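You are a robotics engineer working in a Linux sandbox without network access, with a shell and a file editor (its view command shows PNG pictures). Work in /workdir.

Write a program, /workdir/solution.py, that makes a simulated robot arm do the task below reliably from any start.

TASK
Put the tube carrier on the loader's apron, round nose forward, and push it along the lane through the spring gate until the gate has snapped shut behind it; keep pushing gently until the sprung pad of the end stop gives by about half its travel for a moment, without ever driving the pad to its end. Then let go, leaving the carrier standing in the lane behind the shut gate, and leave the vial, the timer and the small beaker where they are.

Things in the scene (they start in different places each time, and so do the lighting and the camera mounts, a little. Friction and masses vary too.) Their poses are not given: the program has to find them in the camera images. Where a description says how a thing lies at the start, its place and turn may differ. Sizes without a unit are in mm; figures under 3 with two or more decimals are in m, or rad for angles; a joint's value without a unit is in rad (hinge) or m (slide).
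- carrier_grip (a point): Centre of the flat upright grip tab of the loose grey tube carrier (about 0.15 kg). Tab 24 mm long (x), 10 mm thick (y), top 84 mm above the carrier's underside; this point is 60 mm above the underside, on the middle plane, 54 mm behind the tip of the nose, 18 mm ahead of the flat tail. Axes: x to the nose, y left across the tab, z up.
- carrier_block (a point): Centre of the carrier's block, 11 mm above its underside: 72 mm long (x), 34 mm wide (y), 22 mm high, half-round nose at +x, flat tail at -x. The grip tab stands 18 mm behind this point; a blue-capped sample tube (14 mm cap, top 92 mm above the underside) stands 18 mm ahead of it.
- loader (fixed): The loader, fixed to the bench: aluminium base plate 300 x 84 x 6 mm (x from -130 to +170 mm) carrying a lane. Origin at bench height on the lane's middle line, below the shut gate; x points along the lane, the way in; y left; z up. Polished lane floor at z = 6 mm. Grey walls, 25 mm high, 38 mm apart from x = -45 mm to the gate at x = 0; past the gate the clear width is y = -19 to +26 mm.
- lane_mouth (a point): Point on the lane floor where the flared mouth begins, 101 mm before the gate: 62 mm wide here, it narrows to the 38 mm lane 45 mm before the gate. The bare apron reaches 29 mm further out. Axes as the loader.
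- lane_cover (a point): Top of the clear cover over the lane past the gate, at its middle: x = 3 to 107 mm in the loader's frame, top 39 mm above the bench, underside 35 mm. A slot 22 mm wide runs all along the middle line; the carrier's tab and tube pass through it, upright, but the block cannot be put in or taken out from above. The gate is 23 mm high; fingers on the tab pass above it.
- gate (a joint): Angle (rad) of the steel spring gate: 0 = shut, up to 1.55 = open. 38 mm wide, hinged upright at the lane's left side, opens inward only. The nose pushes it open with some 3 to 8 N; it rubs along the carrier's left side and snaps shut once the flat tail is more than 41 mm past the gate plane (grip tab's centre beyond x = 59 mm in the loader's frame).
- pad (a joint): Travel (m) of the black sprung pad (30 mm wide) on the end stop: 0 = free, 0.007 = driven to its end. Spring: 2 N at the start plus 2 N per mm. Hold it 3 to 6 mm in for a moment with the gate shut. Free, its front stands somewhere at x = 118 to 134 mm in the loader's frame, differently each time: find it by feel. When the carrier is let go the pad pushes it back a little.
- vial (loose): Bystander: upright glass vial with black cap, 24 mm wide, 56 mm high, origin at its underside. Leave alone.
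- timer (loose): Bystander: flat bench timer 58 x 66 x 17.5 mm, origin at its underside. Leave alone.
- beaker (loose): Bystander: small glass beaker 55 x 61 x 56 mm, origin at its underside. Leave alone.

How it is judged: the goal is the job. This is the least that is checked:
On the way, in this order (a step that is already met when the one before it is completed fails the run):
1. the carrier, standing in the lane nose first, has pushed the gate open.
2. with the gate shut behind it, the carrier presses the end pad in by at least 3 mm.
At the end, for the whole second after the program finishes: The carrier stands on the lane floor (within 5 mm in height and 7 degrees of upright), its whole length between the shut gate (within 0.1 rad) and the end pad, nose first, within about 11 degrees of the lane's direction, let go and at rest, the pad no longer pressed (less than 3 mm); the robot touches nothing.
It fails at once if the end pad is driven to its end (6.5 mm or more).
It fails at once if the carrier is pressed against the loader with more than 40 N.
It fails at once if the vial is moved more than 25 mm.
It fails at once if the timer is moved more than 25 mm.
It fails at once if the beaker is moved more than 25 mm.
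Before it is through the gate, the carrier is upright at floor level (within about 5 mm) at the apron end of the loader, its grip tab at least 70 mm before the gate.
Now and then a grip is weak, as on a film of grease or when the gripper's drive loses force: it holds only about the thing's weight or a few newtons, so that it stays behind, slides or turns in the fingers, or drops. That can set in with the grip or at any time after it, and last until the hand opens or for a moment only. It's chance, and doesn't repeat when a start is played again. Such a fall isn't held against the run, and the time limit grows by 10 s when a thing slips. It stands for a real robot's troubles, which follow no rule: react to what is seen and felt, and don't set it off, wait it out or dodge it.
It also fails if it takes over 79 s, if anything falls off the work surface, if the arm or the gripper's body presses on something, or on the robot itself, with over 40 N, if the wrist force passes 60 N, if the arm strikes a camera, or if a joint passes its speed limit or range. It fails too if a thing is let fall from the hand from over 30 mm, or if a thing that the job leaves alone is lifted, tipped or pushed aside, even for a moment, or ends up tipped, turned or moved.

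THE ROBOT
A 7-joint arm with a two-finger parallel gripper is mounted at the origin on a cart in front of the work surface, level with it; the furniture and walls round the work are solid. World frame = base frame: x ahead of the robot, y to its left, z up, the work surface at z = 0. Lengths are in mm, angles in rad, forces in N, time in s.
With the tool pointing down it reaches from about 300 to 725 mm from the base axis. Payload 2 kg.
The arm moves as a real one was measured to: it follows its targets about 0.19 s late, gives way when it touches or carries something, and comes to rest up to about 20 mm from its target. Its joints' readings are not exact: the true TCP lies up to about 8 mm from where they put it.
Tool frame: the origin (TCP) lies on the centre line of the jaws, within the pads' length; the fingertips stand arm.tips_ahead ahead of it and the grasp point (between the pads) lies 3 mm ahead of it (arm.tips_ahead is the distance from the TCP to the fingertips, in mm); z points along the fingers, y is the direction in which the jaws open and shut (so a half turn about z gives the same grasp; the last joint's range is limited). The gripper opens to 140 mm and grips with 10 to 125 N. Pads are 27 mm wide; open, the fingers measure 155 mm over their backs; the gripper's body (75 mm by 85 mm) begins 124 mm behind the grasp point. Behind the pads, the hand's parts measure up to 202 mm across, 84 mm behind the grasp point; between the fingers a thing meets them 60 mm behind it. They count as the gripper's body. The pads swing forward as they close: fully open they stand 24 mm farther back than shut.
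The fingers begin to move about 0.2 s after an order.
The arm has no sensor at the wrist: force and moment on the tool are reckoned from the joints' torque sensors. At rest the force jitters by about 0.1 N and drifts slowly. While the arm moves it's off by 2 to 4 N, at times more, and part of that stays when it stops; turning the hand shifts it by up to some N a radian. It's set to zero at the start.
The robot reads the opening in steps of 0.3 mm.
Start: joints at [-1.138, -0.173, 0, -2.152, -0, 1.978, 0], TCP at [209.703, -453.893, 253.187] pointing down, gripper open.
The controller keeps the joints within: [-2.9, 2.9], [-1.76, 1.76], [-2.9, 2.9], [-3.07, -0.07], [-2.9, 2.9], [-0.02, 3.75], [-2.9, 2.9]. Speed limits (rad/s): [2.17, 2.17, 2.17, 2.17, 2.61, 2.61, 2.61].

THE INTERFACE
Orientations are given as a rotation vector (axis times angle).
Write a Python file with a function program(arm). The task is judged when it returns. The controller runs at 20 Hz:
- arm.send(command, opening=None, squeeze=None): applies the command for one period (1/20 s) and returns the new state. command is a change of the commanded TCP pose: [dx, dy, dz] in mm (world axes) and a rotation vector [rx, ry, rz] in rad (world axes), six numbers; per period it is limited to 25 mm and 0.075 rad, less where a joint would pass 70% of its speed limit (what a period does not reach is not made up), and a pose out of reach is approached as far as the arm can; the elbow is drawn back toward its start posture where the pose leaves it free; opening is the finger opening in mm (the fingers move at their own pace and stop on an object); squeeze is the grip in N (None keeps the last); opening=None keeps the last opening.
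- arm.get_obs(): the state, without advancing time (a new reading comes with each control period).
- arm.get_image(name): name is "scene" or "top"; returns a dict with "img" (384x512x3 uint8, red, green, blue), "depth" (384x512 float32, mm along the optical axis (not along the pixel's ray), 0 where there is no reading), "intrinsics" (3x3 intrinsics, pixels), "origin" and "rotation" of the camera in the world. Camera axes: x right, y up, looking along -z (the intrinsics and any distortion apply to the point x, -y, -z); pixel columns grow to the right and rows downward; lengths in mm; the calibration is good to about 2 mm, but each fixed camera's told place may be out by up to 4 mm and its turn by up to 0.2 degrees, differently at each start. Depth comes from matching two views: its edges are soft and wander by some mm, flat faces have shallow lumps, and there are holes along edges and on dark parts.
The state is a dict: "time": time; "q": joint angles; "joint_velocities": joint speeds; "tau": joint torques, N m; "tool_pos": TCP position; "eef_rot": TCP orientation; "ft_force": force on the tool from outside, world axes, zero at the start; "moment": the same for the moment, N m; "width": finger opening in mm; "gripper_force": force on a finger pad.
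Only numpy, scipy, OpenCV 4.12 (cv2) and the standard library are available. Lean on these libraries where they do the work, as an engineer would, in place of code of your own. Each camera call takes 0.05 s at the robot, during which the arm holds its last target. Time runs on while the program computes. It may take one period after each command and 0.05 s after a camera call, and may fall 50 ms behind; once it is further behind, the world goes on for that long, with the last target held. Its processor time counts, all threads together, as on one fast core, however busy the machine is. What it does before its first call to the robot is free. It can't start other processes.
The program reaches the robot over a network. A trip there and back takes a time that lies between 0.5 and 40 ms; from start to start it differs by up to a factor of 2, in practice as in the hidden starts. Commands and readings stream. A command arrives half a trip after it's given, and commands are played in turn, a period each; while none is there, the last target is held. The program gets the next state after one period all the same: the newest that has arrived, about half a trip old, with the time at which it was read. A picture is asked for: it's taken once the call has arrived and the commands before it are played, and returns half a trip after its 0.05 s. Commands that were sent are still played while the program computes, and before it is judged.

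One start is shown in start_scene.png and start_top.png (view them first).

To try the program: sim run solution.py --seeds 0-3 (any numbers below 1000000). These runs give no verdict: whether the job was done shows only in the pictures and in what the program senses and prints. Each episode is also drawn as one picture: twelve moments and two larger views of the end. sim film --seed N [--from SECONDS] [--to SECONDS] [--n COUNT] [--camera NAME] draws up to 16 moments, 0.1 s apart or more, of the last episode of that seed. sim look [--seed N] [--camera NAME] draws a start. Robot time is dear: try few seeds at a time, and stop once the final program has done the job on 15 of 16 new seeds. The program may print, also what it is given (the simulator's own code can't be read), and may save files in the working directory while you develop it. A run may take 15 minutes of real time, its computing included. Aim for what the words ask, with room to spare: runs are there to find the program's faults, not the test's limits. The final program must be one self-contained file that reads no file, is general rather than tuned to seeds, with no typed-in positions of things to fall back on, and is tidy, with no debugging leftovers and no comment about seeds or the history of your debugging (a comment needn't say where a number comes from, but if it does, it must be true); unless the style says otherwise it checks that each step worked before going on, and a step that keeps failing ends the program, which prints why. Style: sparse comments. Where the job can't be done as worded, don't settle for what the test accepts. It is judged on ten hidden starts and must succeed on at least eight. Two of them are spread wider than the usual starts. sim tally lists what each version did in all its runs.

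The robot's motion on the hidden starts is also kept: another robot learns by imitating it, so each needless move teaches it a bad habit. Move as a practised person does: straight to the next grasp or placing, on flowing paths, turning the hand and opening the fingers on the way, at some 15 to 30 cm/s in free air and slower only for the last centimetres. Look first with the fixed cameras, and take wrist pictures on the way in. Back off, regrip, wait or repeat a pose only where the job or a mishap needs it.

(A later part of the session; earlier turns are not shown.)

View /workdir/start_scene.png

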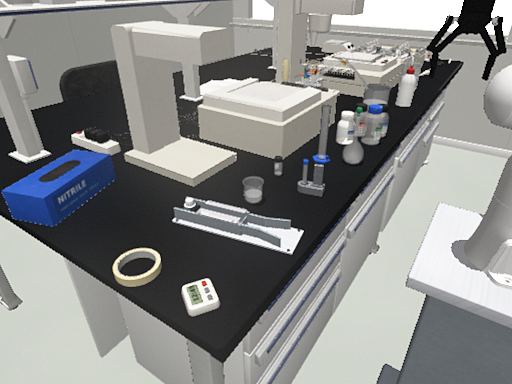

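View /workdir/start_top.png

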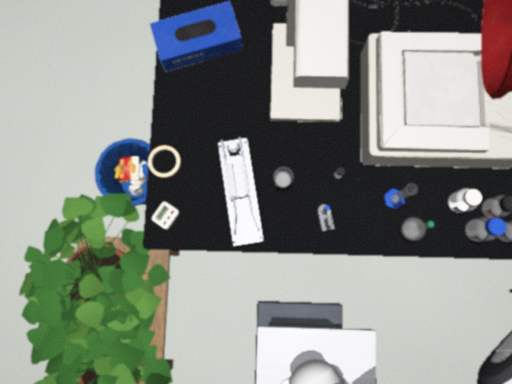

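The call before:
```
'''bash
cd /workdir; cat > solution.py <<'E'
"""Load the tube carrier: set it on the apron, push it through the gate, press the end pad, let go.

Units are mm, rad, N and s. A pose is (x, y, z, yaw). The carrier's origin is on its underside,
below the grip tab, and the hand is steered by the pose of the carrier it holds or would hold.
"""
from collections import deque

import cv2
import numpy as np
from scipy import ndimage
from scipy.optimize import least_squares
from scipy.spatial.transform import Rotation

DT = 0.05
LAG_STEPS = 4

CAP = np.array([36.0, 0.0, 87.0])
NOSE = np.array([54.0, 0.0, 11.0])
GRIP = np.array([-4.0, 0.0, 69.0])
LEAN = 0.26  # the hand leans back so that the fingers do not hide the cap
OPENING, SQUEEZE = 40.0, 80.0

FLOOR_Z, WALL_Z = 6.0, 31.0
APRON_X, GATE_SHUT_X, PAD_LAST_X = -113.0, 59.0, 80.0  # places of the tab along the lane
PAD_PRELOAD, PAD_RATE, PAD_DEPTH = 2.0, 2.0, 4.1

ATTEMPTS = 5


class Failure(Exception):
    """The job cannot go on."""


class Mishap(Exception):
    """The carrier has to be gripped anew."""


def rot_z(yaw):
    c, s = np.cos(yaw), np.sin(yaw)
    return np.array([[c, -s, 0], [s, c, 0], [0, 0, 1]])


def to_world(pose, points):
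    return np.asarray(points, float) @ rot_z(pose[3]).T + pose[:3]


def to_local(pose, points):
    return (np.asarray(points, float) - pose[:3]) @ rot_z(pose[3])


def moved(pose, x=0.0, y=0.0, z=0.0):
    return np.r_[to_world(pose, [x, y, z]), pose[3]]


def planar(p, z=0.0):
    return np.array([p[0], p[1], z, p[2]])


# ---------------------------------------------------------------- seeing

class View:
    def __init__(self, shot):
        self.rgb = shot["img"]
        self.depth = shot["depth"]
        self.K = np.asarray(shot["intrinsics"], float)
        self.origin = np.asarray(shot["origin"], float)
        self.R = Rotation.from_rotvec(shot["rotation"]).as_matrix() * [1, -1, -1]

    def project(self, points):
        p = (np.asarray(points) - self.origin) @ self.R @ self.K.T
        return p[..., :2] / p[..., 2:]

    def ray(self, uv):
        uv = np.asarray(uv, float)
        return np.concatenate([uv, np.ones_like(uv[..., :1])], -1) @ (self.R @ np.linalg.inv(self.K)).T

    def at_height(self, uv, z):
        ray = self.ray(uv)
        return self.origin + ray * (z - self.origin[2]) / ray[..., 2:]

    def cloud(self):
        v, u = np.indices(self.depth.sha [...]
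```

View /workdir/a.png

```text
[508.   290.01   0.     0.58] [510.58 287.09   0.     0.58] [4.9417e+02 2.7000e-01 0.0000e+00 2.5000e-01] 29986 0.7876982100000001
[5.0500e+02 2.5096e+02 0.0000e+00 1.9000e-01] [4.9733e+02 2.5616e+02 0.0000e+00 1.9000e-01] [ 5.3003e+02  8.0800e+00  0.0000e+00 -2.3000e-01] 29070 0.5458428130000001
[5.0806e+02 2.9560e+02 0.0000e+00 1.5000e-01] [4.9911e+02 2.9319e+02 0.0000e+00 1.5000e-01] [ 5.0287e+02  4.4710e+01  0.0000e+00 -4.0000e-01] 28919 0.530282991
[5.2036e+02 1.6954e+02 0.0000e+00 4.1000e-01] [5.2123e+02 1.6999e+02 0.0000e+00 4.1000e-01] [5.2215e+02 6.7900e+00 0.0000e+00 2.3000e-01] 30135 0.5411855669999999
[5.2611e+02 2.7378e+02 0.0000e+00 2.8000e-01] [5.2906e+02 2.7171e+02 0.0000e+00 2.8000e-01] [ 4.7697e+02 -1.2040e+02  0.0000e+00 -1.2000e-01] 25352 0.5442334569999998
[5.1820e+02 2.1339e+02 0.0000e+00 1.8000e-01] [5.2063e+02 2.1020e+02 0.0000e+00 1.9000e-01] [ 4.5274e+02 -1.1654e+02  0.0000e+00  1.6000e-01] 26770 0.5202466810000006
seed 0: ran (16.93 s, 0.38 s of it while the program computed)
  peaks (forces smoothed over 0.04 s; joint_speed as a share of its limit): {'wrist_N': 14.91, 'joint_speed': 0.31}
  printed:
    done: the carrier stands behind the gate, its tab at x = 76 mm
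    /workdir/data/r1799218326742.pkl
seed 0 drawn, picture: /workdir/pics/film_9_0.png
1 run
data/r1799218326742.pkl lane [501.8 297. ] 9 corr [-1.4  2.9] carrier [502.9  44.8] -23
reach      0.48 [-403.8 -698.5  182.6] -443.0 [1.  0.2 0. ] [0. 0. 0.] [-0.1 -0.2 -0.1] [  9.7  12.9 -73.6] 140.0 0
reach      0.58 [-404.2 -697.2  182.4] -443.3 [5.1 3.6 0.2] [0. 0. 0.] [-0.1 -0.  -0.2] [  9.8  12.9 -73.6] 140.0 0
reach      0.68 [-404.1 -695.6  181.2] -443.1 [12.9 11.7  1.1] [0.1 0.  0.1] [-0.7 -0.7 -0.6] [  9.7  12.9 -73.6] 130.2 0
reach      0.78 [-400.8 -692.1  179.5] -439.3 [21.6 22.9  2.5] [0.4 0.4 0.3] [-1.6  0.8 -0.8] [  9.3  12.5 -73.1] 105.1 0
reach      0.88 [-393.  -683.9  178.3] -430.4 [29.7 34.4  3.2] [0.8 0.9 0.6] [-2.1 -1.6 -0.1] [  8.6  12.1 -72. ] 80.2 0
reach      0.98 [-379.9 -669.9  178.1] -415.7 [34.6 42.4  2.9] [1.1 1.6 0.8] [-0.4 -0.2 -1.4] [  7.7  11.6 -70.2] 55.1 0
reach      1.08 [-361.7 -650.1  178.8] -395.7 [34.3 44.5  1.7] [1.4 2.3 0.9] [-2.4 -0.8 -1.5] [  6.9  11.  -68.3] 40.0 0
reach      1.18 [-341.6 -626.8  180. ] -373.6 [32.  43.2  0.1] [1.7 3.  1. ] [-1.1  1.5 -1.1] [  6.   10.2 -66.2] 40.0 0
reach      1.28 [-322.1 -602.4  180.8] -352.3 [30.4 40.8 -1.2] [1.8 3.6 1.1] [-2.4  0.5  0.5] [  5.1   9.4 -64.1] 40.0 0
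reach      1.38 [-304.  -578.2  181.1] -332.4 [30.2 38.6 -2. ] [1.8 4.1 1. ] [-1.2  2.4 -3.4] [  4.3   8.5 -62. ] 40.0 0
reach      1.48 [-286.9 -554.8  180.7] -313.6 [31.  37.2 -2.1] [1.9 4.5 0.9] [-2.8  0.3 -2.4] [  3.5   7.6 -60. ] 40.0 0
reach      1.58 [-270.1 -532.1  180. ] -295.2 [32.  36.4 -1.8] [2.  4.8 0.9] [-1.8  1.1 -1.7] [  2.7   6.7 -58. ] 40.0 0
reach      1.68 [-253.2 -509.7  179.1] -276.7 [33.  36.  -1.4] [2.1 5.1 0.8] [-3.5  1.5 -2. ] [  2.    5.8 -56. ] 40.0 0
reach      1.78 [-236.  -487.6  178.3] -257.9 [33.7 35.9 -1.1] [2.3 5.3 0.8] [-3.   1.  -1.2] [  1.4   4.8 -54. ] 40.0 0
reach      1.88 [-218.6 -465.7  177.6] -239.1 [34.3 36.  -1. ] [2.5 5.5 0.8] [-3.   1.  -3.3] [  0.7   3.9 -52. ] 40.0 0
reach      1.98 [-201.2 -443.8  177.1] -220.1 [34.7 36.2 -0.9] [2.8 5.7 0.8] [-1.9  1.6 -3. ] [  0.2   2.9 -50. ] 40.0 0
reach      2.08 [-183.5 -422.4  176.7] -201.0 [34.8 36.7 -1. ] [3.1 5.9 0.7] [-4.7  0.6 -3.1] [ -0.4   1.8 -48. ] 40.0 0
reach      2.18 [-165.5 -401.5  176.4] -181.8 [34.8 37.8 -1.2] [3.4 6.1 0.7] [-3.3  1.  -2.5] [ -0.9   0.8 -46. ] 40.0 0
reach      2.28 [-149.8 -380.6  176.1] -164.9 [37.  38.9 -1.4] [3.7 6.4 0.7] [-4.8  2.9 -2.3] [ -1.4   0.  -44. ] 40.0 0
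reach      2.38 [-135.1 -359.9  175.3] -149.0 [39.4 39.2 -2.2] [4.3 6.6 0.7] [-5.6  1.2 -4.5] [ -1.8  -0.5 -42. ] 40.0 0
reach      2.48 [-119.  -338.6  174.9] -131.7 [38.3 36.5 -6.8] [5.  6.9 0.7] [-4.5 -0.4 -4.3] [ -1.8  -0.9 -40.1] 40.0 0
reach      2.58 [-101.9 -317.3  173.4] -113.6 [ 34.3  31.2 -13.9] [6.  7.2 0.6] [-2.8  1.  -1.7] [ -1.6  -1.2 -38.2] 40.0 0
reach      2.68 [ -85.8 -297.5  168.7] -96.6 [ 28.7  24.3 -21.4] [7.1 7.5 0.4] [-5.2  0.3 -2.6] [ -1.1  -1.2 -36.6] 40.0 0
reach      2.78 [ -71.9 -281.8  160.1] -81.9 [ 23.4  19.2 -29.3] [8.  7.6 0. ] [-5.   1.5 -2.6] [ -0.9  -1.2 -35.1] 40.0 0
reach      2.88 [ -60.3 -269.8  147.2] -69.7 [ 17.6  14.3 -35.6] [ 8.8  7.7 -0.5] [-4.   0.5 -1.6] [ -0.8  -1.1 -34. ] 40.0 0
reach      2.98 [ -51.2 -260.9  130.3] -60.1 [ 12.2  10.  -42.2] [ 9.4  7.7 -1.1] [-4.9  1.8 -2.3] [ -0.8  -0.9 -33.1] 40.0 0
reach      3.08 [ -43.5 -254.7  111. ] -52.0 [  5.6   5.3 -48.1] [ 9.8  7.8 -1.6] [-3.   0.6 -2.5] [ -0.8  -0.7 -32.4] 40.0 0
reach      3.18 [ -37.8 -250.6   88.5] -46.1 [  0.    1.2 -45.7] [10.   7.8 -2.4] [-5.  -0.6 -1.5] [ -0.8  -0.5 -32. ] 40.0 0
reach      3.28 [ -36.1 -247.9   63.8] -44.2 [ -1.7  -1.5 -34.8] [ 9.9  7.8 -3.6] [-5.5  1.4 -1.6] [ -0.7  -0.3 -31.7] 40.0 0
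reach      3.38 [ -36.6 -246.    41.5] -44.6 [ -1.2  -3.4 -23.4] [ 9.7  7.4 -5.1] [-5.1  0.1 -2.4] [ -0.6   0.1 -31.6] 40.0 0
reach      3.48 [ -37.  -244.5   24.2] -44.9 [ -0.8  -4.9 -17. ] [ 9.5  6.6 -5.9] [-7.   2.1 -1.6] [ -0.4   0.4 -31.6] 40.0 0
reach      3.58 [ -36.6 -244.1   11.6] -44.5 [ -1.2  -5.3 -10.3] [ 9.2  5.6 -5.9] [-6.2  1.7 -2.7] [ -0.4   0.4 -31.6] 40.0 0
reach      3.68 [ -36.  -245.1    2. ] -44.0 [-1.8 -4.3 -2. ] [ 8.7  4.2 -5.7] [-5.8  1.2 -3.6] [ -0.3   0.3 -31.7] 40.0 0
reach      3.78 [ -35.8 -247.3   -4.1] -43.9 [-2.  -2.1  4.1] [ 8.   3.  -5.1] [-5.6  0.2 -3.6] [ -0.1   0.4 -31.9] 40.0 0
reach      3.88 [ -35.4 -249.8   -6.5] -43.6 [-2.4  0.3  6.5] [ 7.3  2.6 -3.6] [-5.7 -0.7 -2.9] [  0.2   0.4 -32.1] 40.0 0
reach      3.98 [ -34.8 -251.1   -6.3] -43.1 [-3.   1.7  6.3] [ 6.4  2.9 -1.7] [-6.5  0.4 -2.2] [  0.3   0.3 -32.3] 40.0 0
reach      4.08 [ -34.4 -250.4   -6.1] -42.7 [-3.4  1.   6.1] [5.4 3.5 0.2] [-6.3  1.1 -2.3] [  0.3   0.2 -32.2] 40.0 0
reach      4.18 [ -34.1 -249.    -5.8] -42.3 [-3.7 -0.4  5.8] [4.3 3.8 2. ] [-5.9  1.3 -2.6] [  0.3   0.2 -32.1] 40.0 0
reach      4.28 [ -33.7 -247.9   -4.7] -41.8 [-4.1 -1.5  4.7] [3.2 3.7 3.7] [-4.8  0.7 -3. ] [  0.3   0.  -31.9] 40.0 0
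reach      4.38 [ -33.6 -247.7   -3.2] -41.7 [-4.2 -1.8  3.2] [1.9 3.3 5. ] [-6.1  0.3 -4.3] [  0.2  -0.1 -31.8] 40.0 0
reach      4.48 [ -33.9 -248.1   -1.4] -42.0 [-3.9 -1.3  1.4] [0.8 2.8 5.8] [-5.4  0.7 -3.3] [  0.   -0.3 -31.7] 40.0 0
grasp      4.58 [ -34.4 -248.9    0.2] -42.6 [-3.4 -0.5 -0.2] [-0.2  2.5  6.1] [-5.4  0.1 -2.9] [ -0.1  -0.5 -31.7] 40.0 0
grasp      4.68 [ -35.1 -249.6    1.3] -43.3 [-2.7  0.2 -1.3] [-1.   2.3  6. ] [-6.3  0.4 -3. ] [ -0.1  -0.6 -31.8] 40.0 0
grasp      4.78 [ -35.8 -249.9    1.8] -44.1 [-2.   0.5 -1.8] [-1.5  2.3  5.6] [-6.1  0.2 -3.1] [ -0.   -0.6 -32. ] 30.2 0
grasp      4.88 [ -36.4 -249.8    1.9] -44.8 [-1.4  0.4 -1.9] [-1.9  2.4  5. ] [-10.2   0.8  -1. ] [  0.   -0.6 -32.1] 7.4 80
carry      5.03 [ -37.1 -249.5    0.1] -45.5 [-1.2  0.3 -0.7] [-1.9  2.5  4.8] [-5.7  0.4 -4. ] [  0.1  -0.6 -32.2] 7.4 78
carry      5.13 [ -37.  -249.3    0.1] -45.5 [-1.2  0.2  5. ] [-2.1  2.5  4.2] [-6.   0.  -3.7] [  0.2  -0.6 -32.4] 7.4 78
carry      5.23 [ -37.3 -248.7    0.5] -45.9 [-0.9 -0.4 17. ] [-2.2  2.6  3.9] [-6.   0.  -4.2] [  0.4  -0.5 -32.5] 7.4 78
carry      5.33 [ -39.9 -247.9    2.3] -48.4 [ 1.6 -1.1 32.4] [-2.2  2.5  4.2] [-6.1  1.  -7.1] [  0.5   0.  -32.5] 7.4 78
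carry      5.43 [ -42.  -248.2   10. ] -50.5 [ 2.9  2.1 37.2] [-1.9  2.5  5.5] [-5.9 -1.6 -5.8] [  0.4   0.5 -32.6] 7.4 78
carry      5.59 [ -40.2 -248.    33.3] -48.5 [-2.9 14.5 23. ] [-1.5  2.4  6.6] [-6.3 -0.4 -4. ] [  0.1   0.2 -32.2] 7.4 78
carry      5.69 [ -40.1 -243.3   46.1] -48.1 [-7.7 25.3 10.9] [-1.4  2.4  7.6] [-6.1 -2.5 -4.7] [ -0.1  -0.1 -31.4] 7.4 78
carry      5.79 [ -41.1 -232.5   55.1] -48.3 [-13.3  35.5   1.9] [-1.5  2.9  8.3] [-4.7 -0.3 -4.1] [ -0.2  -0.3 -29.9] 7.4 78
carry      5.89 [ -44.1 -215.4   59.1] -50.4 [-17.4  41.4  -2.1] [-1.9  3.4  8.4] [-3.9 -2.  -4. ] [ -0.2  -0.4 -27.8] 7.4 78
carry      5.99 [ -50.3 -193.5   59.1] -55.4 [-18.4  42.5  -2.1] [-2.3  3.8  8.2] [-5.5  0.9 -3.4] [ -0.1  -0.2 -25.1] 7.4 78
carry      6.09 [ -58.7 -169.3   57.8] -62.6 [-17.1  41.4  -0.8] [-2.8  4.3  8.1] [-5.7  0.6 -7.3] [ -0.    0.  -22.1] 7.4 78
carry      6.19 [ -67.5 -144.7   56.9] -70.5 [-15.4  39.8   0.1] [-3.2  4.7  8.1] [-5.9 -2.3 -3.9] [ -0.    0.2 -19.1] 7.4 78
carry      6.29 [ -76.1 -120.7   56.8] -78.1 [-14.   38.8   0.2] [-3.5  5.   8.1] [-6.1  0.4 -4. ] [ -0.    0.2 -16. ] 7.4 78
carry      6.39 [-84.2 -97.4  57.2] -85.6 [-13.   38.5  -0.2] [-3.7  5.3  8.1] [-6.7 -2.2 -4.2] [ -0.1   0.2 -12.9] 7.4 78
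carry      6.49 [-92.1 -74.6  57.7] -92.9 [-12.   38.1  -0.7] [-3.8  5.5  8.1] [-8.1 -1.3 -3. ] [-0.1  0.1 -9.9] 7.4 78
carry      6.59 [-100.   -52.2   58.1] -100.3 [-9.6 33.1 -1.8] [-4.   5.8  8. ] [-7.5 -0.6 -3.1] [-0.2  0.1 -6.8] 7.4 78
carry      6.69 [-108.2  -32.    57.9] -108.3 [-4.9 24.3 -5.1] [-4.   6.4  7.9] [-7.1  0.4 -5.2] [-0.2  0.1 -4.1] 7.4 78
carry      6.79 [-115.3  -16.4   57.7] -115.3 [  0.7  13.3 -11.1] [-3.7  7.1  7.7] [-10.4  -0.3  -4.2] [-0.3  0.1 -2. ] 7.4 78
carry      6.89 [-120.8   -6.8   56.5] -120.8 [  6.2   4.  -17.5] [-2.8  7.7  6.9] [-9.   0.8 -3. ] [-0.4  0.2 -0.6] 7.4 78
set_down   6.99 [-124.2   -2.7   52.6] -124.1 [  9.9  -0.2 -20.1] [-1.1  8.   5.2] [-9.8 -0.6 -3.7] [-0.4  0.4 -0. ] 7.4 78
set_down   7.09 [-124.7   -1.3   45.9] -124.6 [ 10.9  -1.6 -19.9] [1.  7.8 2.7] [-9.7 -0.8 -3.4] [-0.3  0.5  0.5] 7.4 78
set_down   7.24 [-124.2    0.3   33.1] -124.1 [ 10.1  -1.3 -13.6] [3.3 7.1 1.4] [-6.7 -0.9 -5.6] [-0.2  0.7  1.2] 7.4 78
set_down   7.34 [-123.     0.7   25.5] -122.9 [  9.1  -1.1 -12.3] [5.4 6.3 0.6] [-8.4 -3.1 -4.9] [-0.2  0.7  1.3] 7.4 78
set_down   7.44 [-120.8    0.8   18.5] -120.7 [ 7.4 -0.9 -9. ] [ 7.3  5.7 -0.1] [-7.8 -3.6 -5.2] [-0.2  0.6  1.2] 7.4 78
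set_down   7.54 [-118.8    0.3   11.9] -118.8 [ 5.7 -0.4 -4.9] [ 8.9  5.3 -0.6] [-6.6 -1.3 -4.5] [-0.2  0.4  0.9] 7.4 78
set_down   7.64 [-117.3   -0.5    6.5] -117.2 [ 4.2  0.5 -1.5] [10.2  5.2 -0.7] [-9.7 -1.9  1.8] [-0.2  0.3  0.6] 7.4 79
press.push 7.74 [-113.     0.     6.2] -113.1 [ 1.8 -0.  -1.9] [10.2  5.2 -0.7] [-7.7 -0.2 -1.7] [ 0.  -0.2  0.3] 7.4 78 0.0
press.push 7.84 [-110.7   -0.3    6. ] -110.8 [ 3.6  0.3 -2.1] [10.2  5.2 -0.7] [-7.8 -0.4 -1.2] [ 0.  -0.5  0.1] 7.4 78 0.0
press.push 7.94 [-108.2   -1.2    6. ] -108.3 [ 7.7  1.2 -2.3] [10.2  5.2 -0.7] [-7.9 -0.9 -2.6] [ 0.  -0.6 -0.1] 7.4 78 0.0
press.push 8.04 [-104.    -2.1    6. ] -104.1 [11.   2.1 -2.4] [10.2  5.2 -0.7] [-7.6 -0.5 -1.8] [ 0.  -0.7 -0.2] 7.4 78 0.0
press.push 8.20 [-93.2  -2.7   6.1] -93.4 [11.5  2.7 -2.6] [10.2  5.2 -0.7] [-8.8 -2.  -0.4] [ 0.3 -0.7 -0.6] 7.4 78 0.0
press.push 8.30 [-86.   -2.2   6.2] -86.1 [11.8  2.2 -2.7] [10.2  5.2 -0.7] [-10.5  -2.   -0.1] [ 0.5 -0.7 -0.9] 7.4 78 0.0
press.push 8.40 [-78.   -1.1   6.3] -78.1 [11.3  1.1 -2.8] [10.2  5.2 -0.7] [-11.   -1.5  -0.5] [ 0.8 -0.8 -1.1] 7.4 78 0.0
press.push 8.50 [-69.6   0.2   6.4] -69.7 [10.4 -0.2 -2.9] [10.2  5.2 -0.7] [-8.3 -1.5 -0.9] [ 1.  -0.8 -1. ] 7.4 78 0.0
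press.push 8.60 [-61.5   1.1   6.4] -61.7 [ 9.8 -1.1 -2.9] [10.2  5.2 -0.7] [-9.  -2.7 -1.8] [ 1.1 -0.8 -0.8] 7.4 78 0.0
press.push 8.75 [-50.9   1.    6.5] -51.0 [10.5 -1.  -3. ] [10.2  5.2 -0.7] [-10.2  -1.7   0.6] [ 0.9 -0.6 -0.6] 7.4 79 0.0
press.push 8.85 [-46.5   0.7   6.8] -46.5 [13.5 -0.7 -3.3] [10.2  5.2 -0.7] [-14.5  -1.4   3. ] [ 0.6 -0.3 -0.4] 7.4 79 0.0
press.push 8.95 [-43.3   0.6   7.1] -43.3 [17.9 -0.6 -3.6] [10.2  5.2 -0.7] [-17.8  -2.9   4.3] [ 0.2  0.1 -0.3] 7.4 79 0.0
press.push 9.05 [-40.   -0.6   7.5] -39.9 [22.   0.6 -4. ] [10.2  5.2 -0.7] [-19.3  -4.4   3.5] [-0.2  0.4 -0.2] 7.4 79 0.0
press.push 9.21 [-30.8  -3.7   7.9] -30.7 [24.1  3.7 -4.4] [10.2  5.2 -0.7] [-16.4  -3.4   3.4] [-0.5  0.6 -0.2] 7.4 79 0.0
press.push 9.31 [-24.1  -3.7   7.9] -24.0 [24.9  3.7 -4.4] [10.2  5.2 -0.7] [-16.   -3.7   3.2] [-0.4  0.6 -0.2] 7.4 79 0.0
press.push 9.41 [-15.6  -3.8   7.6] -15.5 [23.9  3.8 -4.1] [10.2  5.2 -0.7] [-14.8  -3.1   0.9] [-0.4  0.4 -0.2] 7.4 79 0.0
press.push 9.51 [-5.6 -3.9  7.4] -5.5 [21.4  3.9 -3.9] [10.2  5.2 -0.7] [-11.5  -3.9  -0.9] [-0.3  0.3 -0.1] 7.4 79 0.0
press.push 9.61 [ 4.8 -3.9  7.2] 4.8 [18.5  3.9 -3.7] [10.2  5.2 -0.7] [-12.6  -4.    0.2] [-0.2  0.  -0. ] 7.4 78 0.0
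press.push 9.76 [19.3 -3.8  6.9] 19.3 [15.2  3.8 -3.4] [10.2  5.2 -0.7] [-11.4  -4.8   0.1] [-0.  -0.3  0.1] 7.4 78 0.0
press.push 9.86 [27.9 -3.9  6.8] 27.8 [13.8  3.9 -3.3] [10.2  5.2 -0.7] [-11.2  -3.    1.3] [-0.  -0.5  0.2] 7.4 78 0.0
press.push 9.96 [36.3 -3.9  6.8] 36.1 [11.   3.9 -3.3] [10.2  5.2 -0.7] [-12.1  -5.2   2. ] [-0.1 -0.6  0.3] 7.4 78 0.0
press.push 10.06 [43.5 -4.   6.8] 43.4 [ 7.7  4.  -3.3] [10.2  5.2 -0.7] [-11.8  -2.5   1. ] [-0.1 -0.6  0.4] 7.4 78 78.4 -0.2 0.0
press.push 10.21 [51.8 -4.   7. ] 51.7 [ 3.   4.  -3.5] [10.2  5.2 -0.7] [-10.9  -3.2   0.5] [-0.1 -0.4  0.3] 7.4 78 58.9 -0.3 0.0
press.push 10.31 [55.3 -4.1  7. ] 55.2 [ 1.5  4.1 -3.5] [10.2  5.2 -0.7] [-10.6  -4.3   1.2] [-0.2 -0.3  0.3] 7.4 79 43.2 -0.9 0.0
press.push 10.41 [57.8 -4.1  7.2] 57.7 [ 1.   4.1 -3.7] [10.2  5.2 -0.7] [-11.   -3.4   1.2] [-0.2 -0.2  0.3] 7.4 79 29.5 -0.4 0.0
press.push 10.51 [59.8 -4.1  7.3] 59.7 [ 1.   4.1 -3.8] [10.2  5.2 -0.7] [-11.1  -2.3   0.9] [-0.1 -0.1  0.2] 7.4 79 22.1 -0.2 0.0
press.push 10.61 [62.2 -3.5  7.3] 62.1 [ 0.6  3.5 -3.8] [10.2  5.2 -0.7] [-9.  -2.1 -0.1] [-0.  -0.1  0.1] 7.4 78 19.3 -0.4 0.0
press.push 10.77 [67.3 -1.1  7.2] 67.3 [-1.5  1.1 -3.7] [10.2  5.2 -0.7] [-9.7 -1.7  0.8] [ 0.2 -0.2  0.1] 7.4 78 34.0 -1.7 0.0
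press.push 10.87 [70.1 -0.2  7.2] 70.0 [-2.3  0.2 -3.7] [10.2  5.2 -0.7] [-10.1  -1.3   1.7] [ 0.3 -0.3  0.1] 7.4 78 28.6 -1.4 0.0
press.push 10.97 [72.3  0.2  7.2] 72.3 [-2.5 -0.2 -3.7] [10.2  5.2 -0.7] [-9.3 -1.1 -0. ] [ 0.3 -0.3  0. ] 7.4 78 25.0 -0.1 0.0
press.push 11.07 [74.3  0.4  7.3] 74.2 [-2.5 -0.4 -3.8] [10.2  5.2 -0.7] [-9.8 -1.5 -0.6] [ 0.3 -0.2  0. ] 7.4 78 20.8 -0.1 0.0
press.push 11.22 [77.1  0.5  7.4] 77.1 [-2.3 -0.5 -3.9] [10.2  5.2 -0.7] [-10.9  -1.9  -2. ] [ 0.2 -0.1  0. ] 7.4 78 19.0 0.4 0.0
press.push 11.32 [78.9  0.6  7.4] 78.9 [-2.1 -0.6 -3.9] [10.2  5.2 -0.7] [-11.4  -2.1  -1.9] [ 0.1 -0.1  0. ] 7.4 78 18.5 1.2 0.0
press.push 11.42 [80.9  0.6  7.4] 80.9 [-2.1 -0.6 -3.9] [10.2  5.2 -0.7] [-11.4  -1.7  -1.8] [ 0.1 -0.   0. ] 7.4 78 18.9 1.5 0.0
press.push 11.52 [81.9  0.6  7.6] 82.0 [-1.1 -0.6 -4.1] [10.2  5.2 -0.7] [-12.3  -1.6  -1.3] [ 0.   0.1 -0. ] 7.4 78 19.6 1.6 0.0
press.push 11.62 [82.   0.6  7.9] 82.1 [ 0.8 -0.6 -4.4] [10.2  5.2 -0.7] [-13.3  -1.3  -0. ] [-0.1  0.3 -0. ] 7.4 79 1.6 1.5 0.0
press.push 11.78 [82.1  0.6  8.1] 82.2 [ 3.7 -0.6 -4.6] [10.2  5.2 -0.7] [-13.6  -1.8   0.6] [-0.2  0.5 -0. ] 7.4 79 1.1 2.2 0.2
press.push 11.88 [82.6  0.5  8.2] 82.7 [ 5.2 -0.5 -4.7] [10.2  5.2 -0.7] [-14.   -1.9   0.8] [-0.2  0.6 -0. ] 7.4 79 2.4 2.5 0.5
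press.push 11.97 [83.1  0.5  8.4] 83.2 [ 6.7 -0.5 -4.9] [10.2  5.2 -0.7] [-14.2  -2.1   1.2] [-0.2  0.6 -0.1] 7.4 79 5.6 2.7 1.0
press.push 12.07 [83.4  0.6  8.4] 83.6 [ 8.3 -0.6 -4.9] [10.2  5.2 -0.7] [-14.9  -2.1   1.4] [-0.2  0.7 -0.1] 7.4 79 4.1 3.1 1.3
press.push 12.22 [84.   0.5  8.5] 84.1 [10.8 -0.5 -5. ] [10.2  5.2 -0.7] [-15.9  -2.    2. ] [-0.2  0.7 -0.1] 7.4 79 4.2 4.0 1.8
press.push 12.32 [84.3  0.6  8.5] 84.4 [12.5 -0.6 -5. ] [10.2  5.2 -0.7] [-16.7  -1.5   2.4] [-0.2  0.7 -0. ] 7.4 79 2.6 4.7 2.1
press.push 12.43 [84.8  0.5  8.6] 85.0 [13.9 -0.5 -5.1] [10.2  5.2 -0.7] [-17.8  -1.8   3.1] [-0.2  0.7 -0. ] 7.4 79 4.5 5.5 2.5
press.push 12.53 [85.2  0.5  8.6] 85.3 [15.1 -0.5 -5.1] [10.2  5.2 -0.7] [-18.   -1.9   3.6] [-0.1  0.7 -0. ] 7.4 79 4.9 6.3 3.0
press.push 12.62 [85.5  0.5  8.7] 85.7 [15.9 -0.5 -5.2] [10.2  5.2 -0.7] [-18.4  -1.7   4. ] [-0.1  0.7 -0. ] 7.4 79 3.6 6.8 3.2
press.push 12.72 [85.6  0.5  8.7] 85.7 [16.9 -0.5 -5.2] [10.2  5.2 -0.7] [-18.5  -1.5   4.1] [-0.2  0.7 -0. ] 7.4 79 1.8 7.1 3.4
press.push 12.82 [85.6  0.5  8.7] 85.7 [18.  -0.5 -5.2] [10.2  5.2 -0.7] [-18.3  -1.4   4. ] [-0.2  0.7 -0. ] 7.4 79 0.2 7.3 3.5
press.push 12.93 [85.8  0.5  8.7] 85.9 [19.  -0.5 -5.2] [10.2  5.2 -0.7] [-18.6  -1.6   4.3] [-0.2  0.6 -0. ] 7.4 79 0.7 7.3 3.5
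press.push 13.03 [85.9  0.5  8.7] 86.0 [19.9 -0.5 -5.2] [10.2  5.2 -0.7] [-18.7  -1.8   4.5] [-0.2  0.6 -0. ] 7.4 79 1.6 7.4 3.5
press.push 13.12 [86.   0.5  8.7] 86.1 [20.9 -0.5 -5.2] [10.2  5.2 -0.7] [-18.8  -1.6   4.7] [-0.2  0.6 -0. ] 7.4 79 0.9 7.5 3.6
press.push 13.22 [86.1  0.4  8.7] 86.2 [22.  -0.4 -5.2] [10.2  5.2 -0.7] [-19.   -1.7   4.8] [-0.2  0.6 -0. ] 7.4 79 0.9 7.6 3.6
press.push 13.32 [86.2  0.4  8.7] 86.3 [23.  -0.4 -5.2] [10.2  5.2 -0.7] [-19.6  -1.8   4.8] [-0.2  0.6 -0. ] 7.4 79 1.1 7.9 3.7
press      13.43 [86.3  0.4  8.7] 86.4 [22.8 -0.4 -5.2] [10.2  5.2 -0.7] [-19.9  -1.4   5.1] [-0.2  0.6 -0. ] 7.4 79
press      13.53 [86.3  0.4  8.7] 86.4 [22.8 -0.4 -5.2] [10.2  5.2 -0.7] [-19.9  -1.3   5.2] [-0.2  0.6 -0. ] 7.4 79
press      13.62 [86.4  0.4  8.8] 86.5 [22.7 -0.4 -5.3] [10.2  5.2 -0.7] [-20.1  -1.8   4.8] [-0.3  0.6 -0. ] 7.4 79
press      13.78 [86.8  0.5  8.7] 86.9 [19.9 -0.5 -5.2] [10.2  5.2 -0.7] [-20.3  -1.9   5. ] [-0.3  0.5 -0. ] 7.4 79
press      13.88 [86.8  0.5  8.7] 86.9 [13.3 -0.5 -5.2] [10.2  5.2 -0.7] [-19.9  -2.    4.8] [-0.3  0.5 -0.1] 7.4 79
press      13.98 [86.5  0.5  8.5] 86.6 [ 4.5 -0.5 -5. ] [10.2  5.2 -0.7] [-19.6  -2.3   5.9] [-0.3  0.6 -0.1] 7.4 79
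press      14.08 [86.1  0.6  8.2] 86.2 [-4.2 -0.6 -4.7] [10.2  5.2 -0.7] [-18.2  -2.8   6.5] [-0.3  0.6 -0. ] 7.4 79
press      14.18 [85.6  0.6  8. ] 85.7 [-10.4  -0.6  -4.5] [10.2  5.2 -0.7] [-15.5  -3.1   5.8] [-0.4  0.6  0. ] 7.4 79
press      14.28 [84.5  0.6  8. ] 84.6 [-11.7  -0.6  -4.5] [10.2  5.2 -0.7] [-14.2  -2.9   4.5] [-0.4  0.6  0.1] 7.4 79
withdraw   14.38 [83.5  0.5  7.9] 83.6 [-10.7  -0.5  -4.4] [10.2  5.2 -0.7] [-12.7  -3.    3.5] [-0.5  0.7  0.1] 7.4 79
withdraw   14.48 [83.3  0.5  7.9] 83.4 [-10.5  -0.5  -4.4] [10.2  5.2 -0.7] [-12.1  -3.1   3.5] [-0.5  0.7  0.1] 7.4 79
withdraw   14.58 [81.8  0.   6.5] 81.9 [-9. -0. -3.] [10.2  5.2 -0.7] [-8.7 -2.1 -3.3] [-0.5  0.8  0.1] 28.7 0
withdraw   14.68 [79.5 -1.1  4.4] 79.7 [-7.1  1.1  2.2] [10.2  5.2 -0.7] [-8.3 -1.5 -4.3] [-0.6  1.  -0. ] 29.9 0
withdraw   14.78 [79.2 -1.4  3.5] 79.4 [-7.9  1.4 12.4] [10.2  5.2 -0.7] [-8.3 -1.6 -4. ] [-0.5  1.  -0.1] 29.9 0
withdraw   14.88 [80.2 -1.   4.5] 80.3 [-10.6   1.   27. ] [10.2  5.2 -0.7] [-7.9 -2.6 -4.4] [-0.4  0.9 -0.1] 29.9 0
withdraw   14.98 [82.7  0.7 10.5] 82.7 [-15.5  -0.7  40.4] [10.2  5.2 -0.7] [-9.3 -1.4 -5.2] [-0.1  0.4 -0.2] 29.9 0
withdraw   15.08 [86.9  3.2 24. ] 86.8 [-21.8  -3.2  45.1] [10.2  5.2 -0.7] [-8.8 -1.8 -3.1] [ 0.3 -0.4 -0.2] 29.9 0
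withdraw   15.18 [87.5  3.7 42.4] 87.3 [-23.9  -3.7  39.1] [10.2  5.2 -0.7] [-8.3 -1.9 -2.3] [ 0.4 -0.9 -0.2] 29.9 0
withdraw   15.28 [85.8  3.3 62.2] 85.6 [-22.8  -3.3  25.1] [10.2  5.2 -0.7] [-7.6 -2.9 -2.5] [ 0.4 -1.1 -0.2] 29.9 0
withdraw   15.38 [83.3  2.7 78.2] 83.0 [-20.5  -2.7  10.3] [10.2  5.2 -0.7] [-10.1  -3.1  -2.7] [ 0.4 -1.2 -0.2] 29.9 0
withdraw   15.48 [80.6  2.  86.9] 80.3 [-17.8  -2.    1.6] [10.2  5.2 -0.7] [-10.4  -1.7  -1.7] [ 0.4 -1.1 -0.2] 29.9 0
   reach@0.5 grasp@4.6 carry@5.0 set_down@6.9 press.push@7.7 press@13.4 withdraw@14.3 end 15.5
   touch 82.0  depth_pos 4.94  depth_force 3.29 (free base, n=9)  own load 7.9 tilt [-0.3  0.6 -0. ] org [86.3  0.4  8.7]
['see_cap', 'grasp', 'run'] 4.933 4.983 [4.8 1.9] motion [ 0. -0.] 165
['see_cap', 'watch_grip', 'carry', 'run'] 5.433 5.492 [0.7 1.7] motion [-0.2 -7.2] 142
['see_cap', 'watch_grip', 'set_down', 'run'] 7.092 7.142 [-0.5 -3.5] motion [-0.4  3.9] 198
['see_cap', 'watch_grip', 'push', 'press', 'run'] 8.092 8.15 [1.3 1.2] motion [-3.5 -1.2] 200
['see_cap', 'watch_grip', 'push', 'press', 'run'] 8.6 8.65 [1.3 1.3] motion [-3.5 -0.7] 197
['see_cap', 'watch_grip', 'push', 'press', 'run'] 9.1 9.158 [1.  2.2] motion [-2.4 -1.6] 195
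['see_cap', 'watch_grip', 'push', 'press', 'run'] 9.608 9.658 [1.4 2.4] motion [-4.2 -1. ] 196
['see_cap', 'watch_grip', 'push', 'press', 'run'] 10.108 10.158 [0.7 2.6] motion [-2.4 -0.6] 189
['see_cap', 'watch_grip', 'push', 'press', 'run'] 10.608 10.667 [0.1 2.5] motion [-2.1 -0. ] 190
['see_cap', 'watch_grip', 'push', 'press', 'run'] 11.117 11.167 [-0.1  2.9] motion [-0.9 -0.2] 185
['see_cap', 'watch_grip', 'push', 'press', 'run'] 11.617 11.675 [-0.3  2.7] motion [-0.2 -0.1] 194
['see_cap', 'watch_grip', 'push', 'press', 'run'] 12.125 12.175 [-0.2  3.2] motion [-0.1 -0.1] 192
['see_cap', 'watch_grip', 'press', 'run'] 13.625 13.683 [-0.2  3.6] motion [-0.2 -0. ] 191
   drift gr:5.2 ca:1.8 se:3.5 pr:1.8 pr:1.9 pr:2.4 pr:2.8 pr:2.7 pr:2.5 pr:2.9 pr:2.7 pr:3.2 pr:3.6
```

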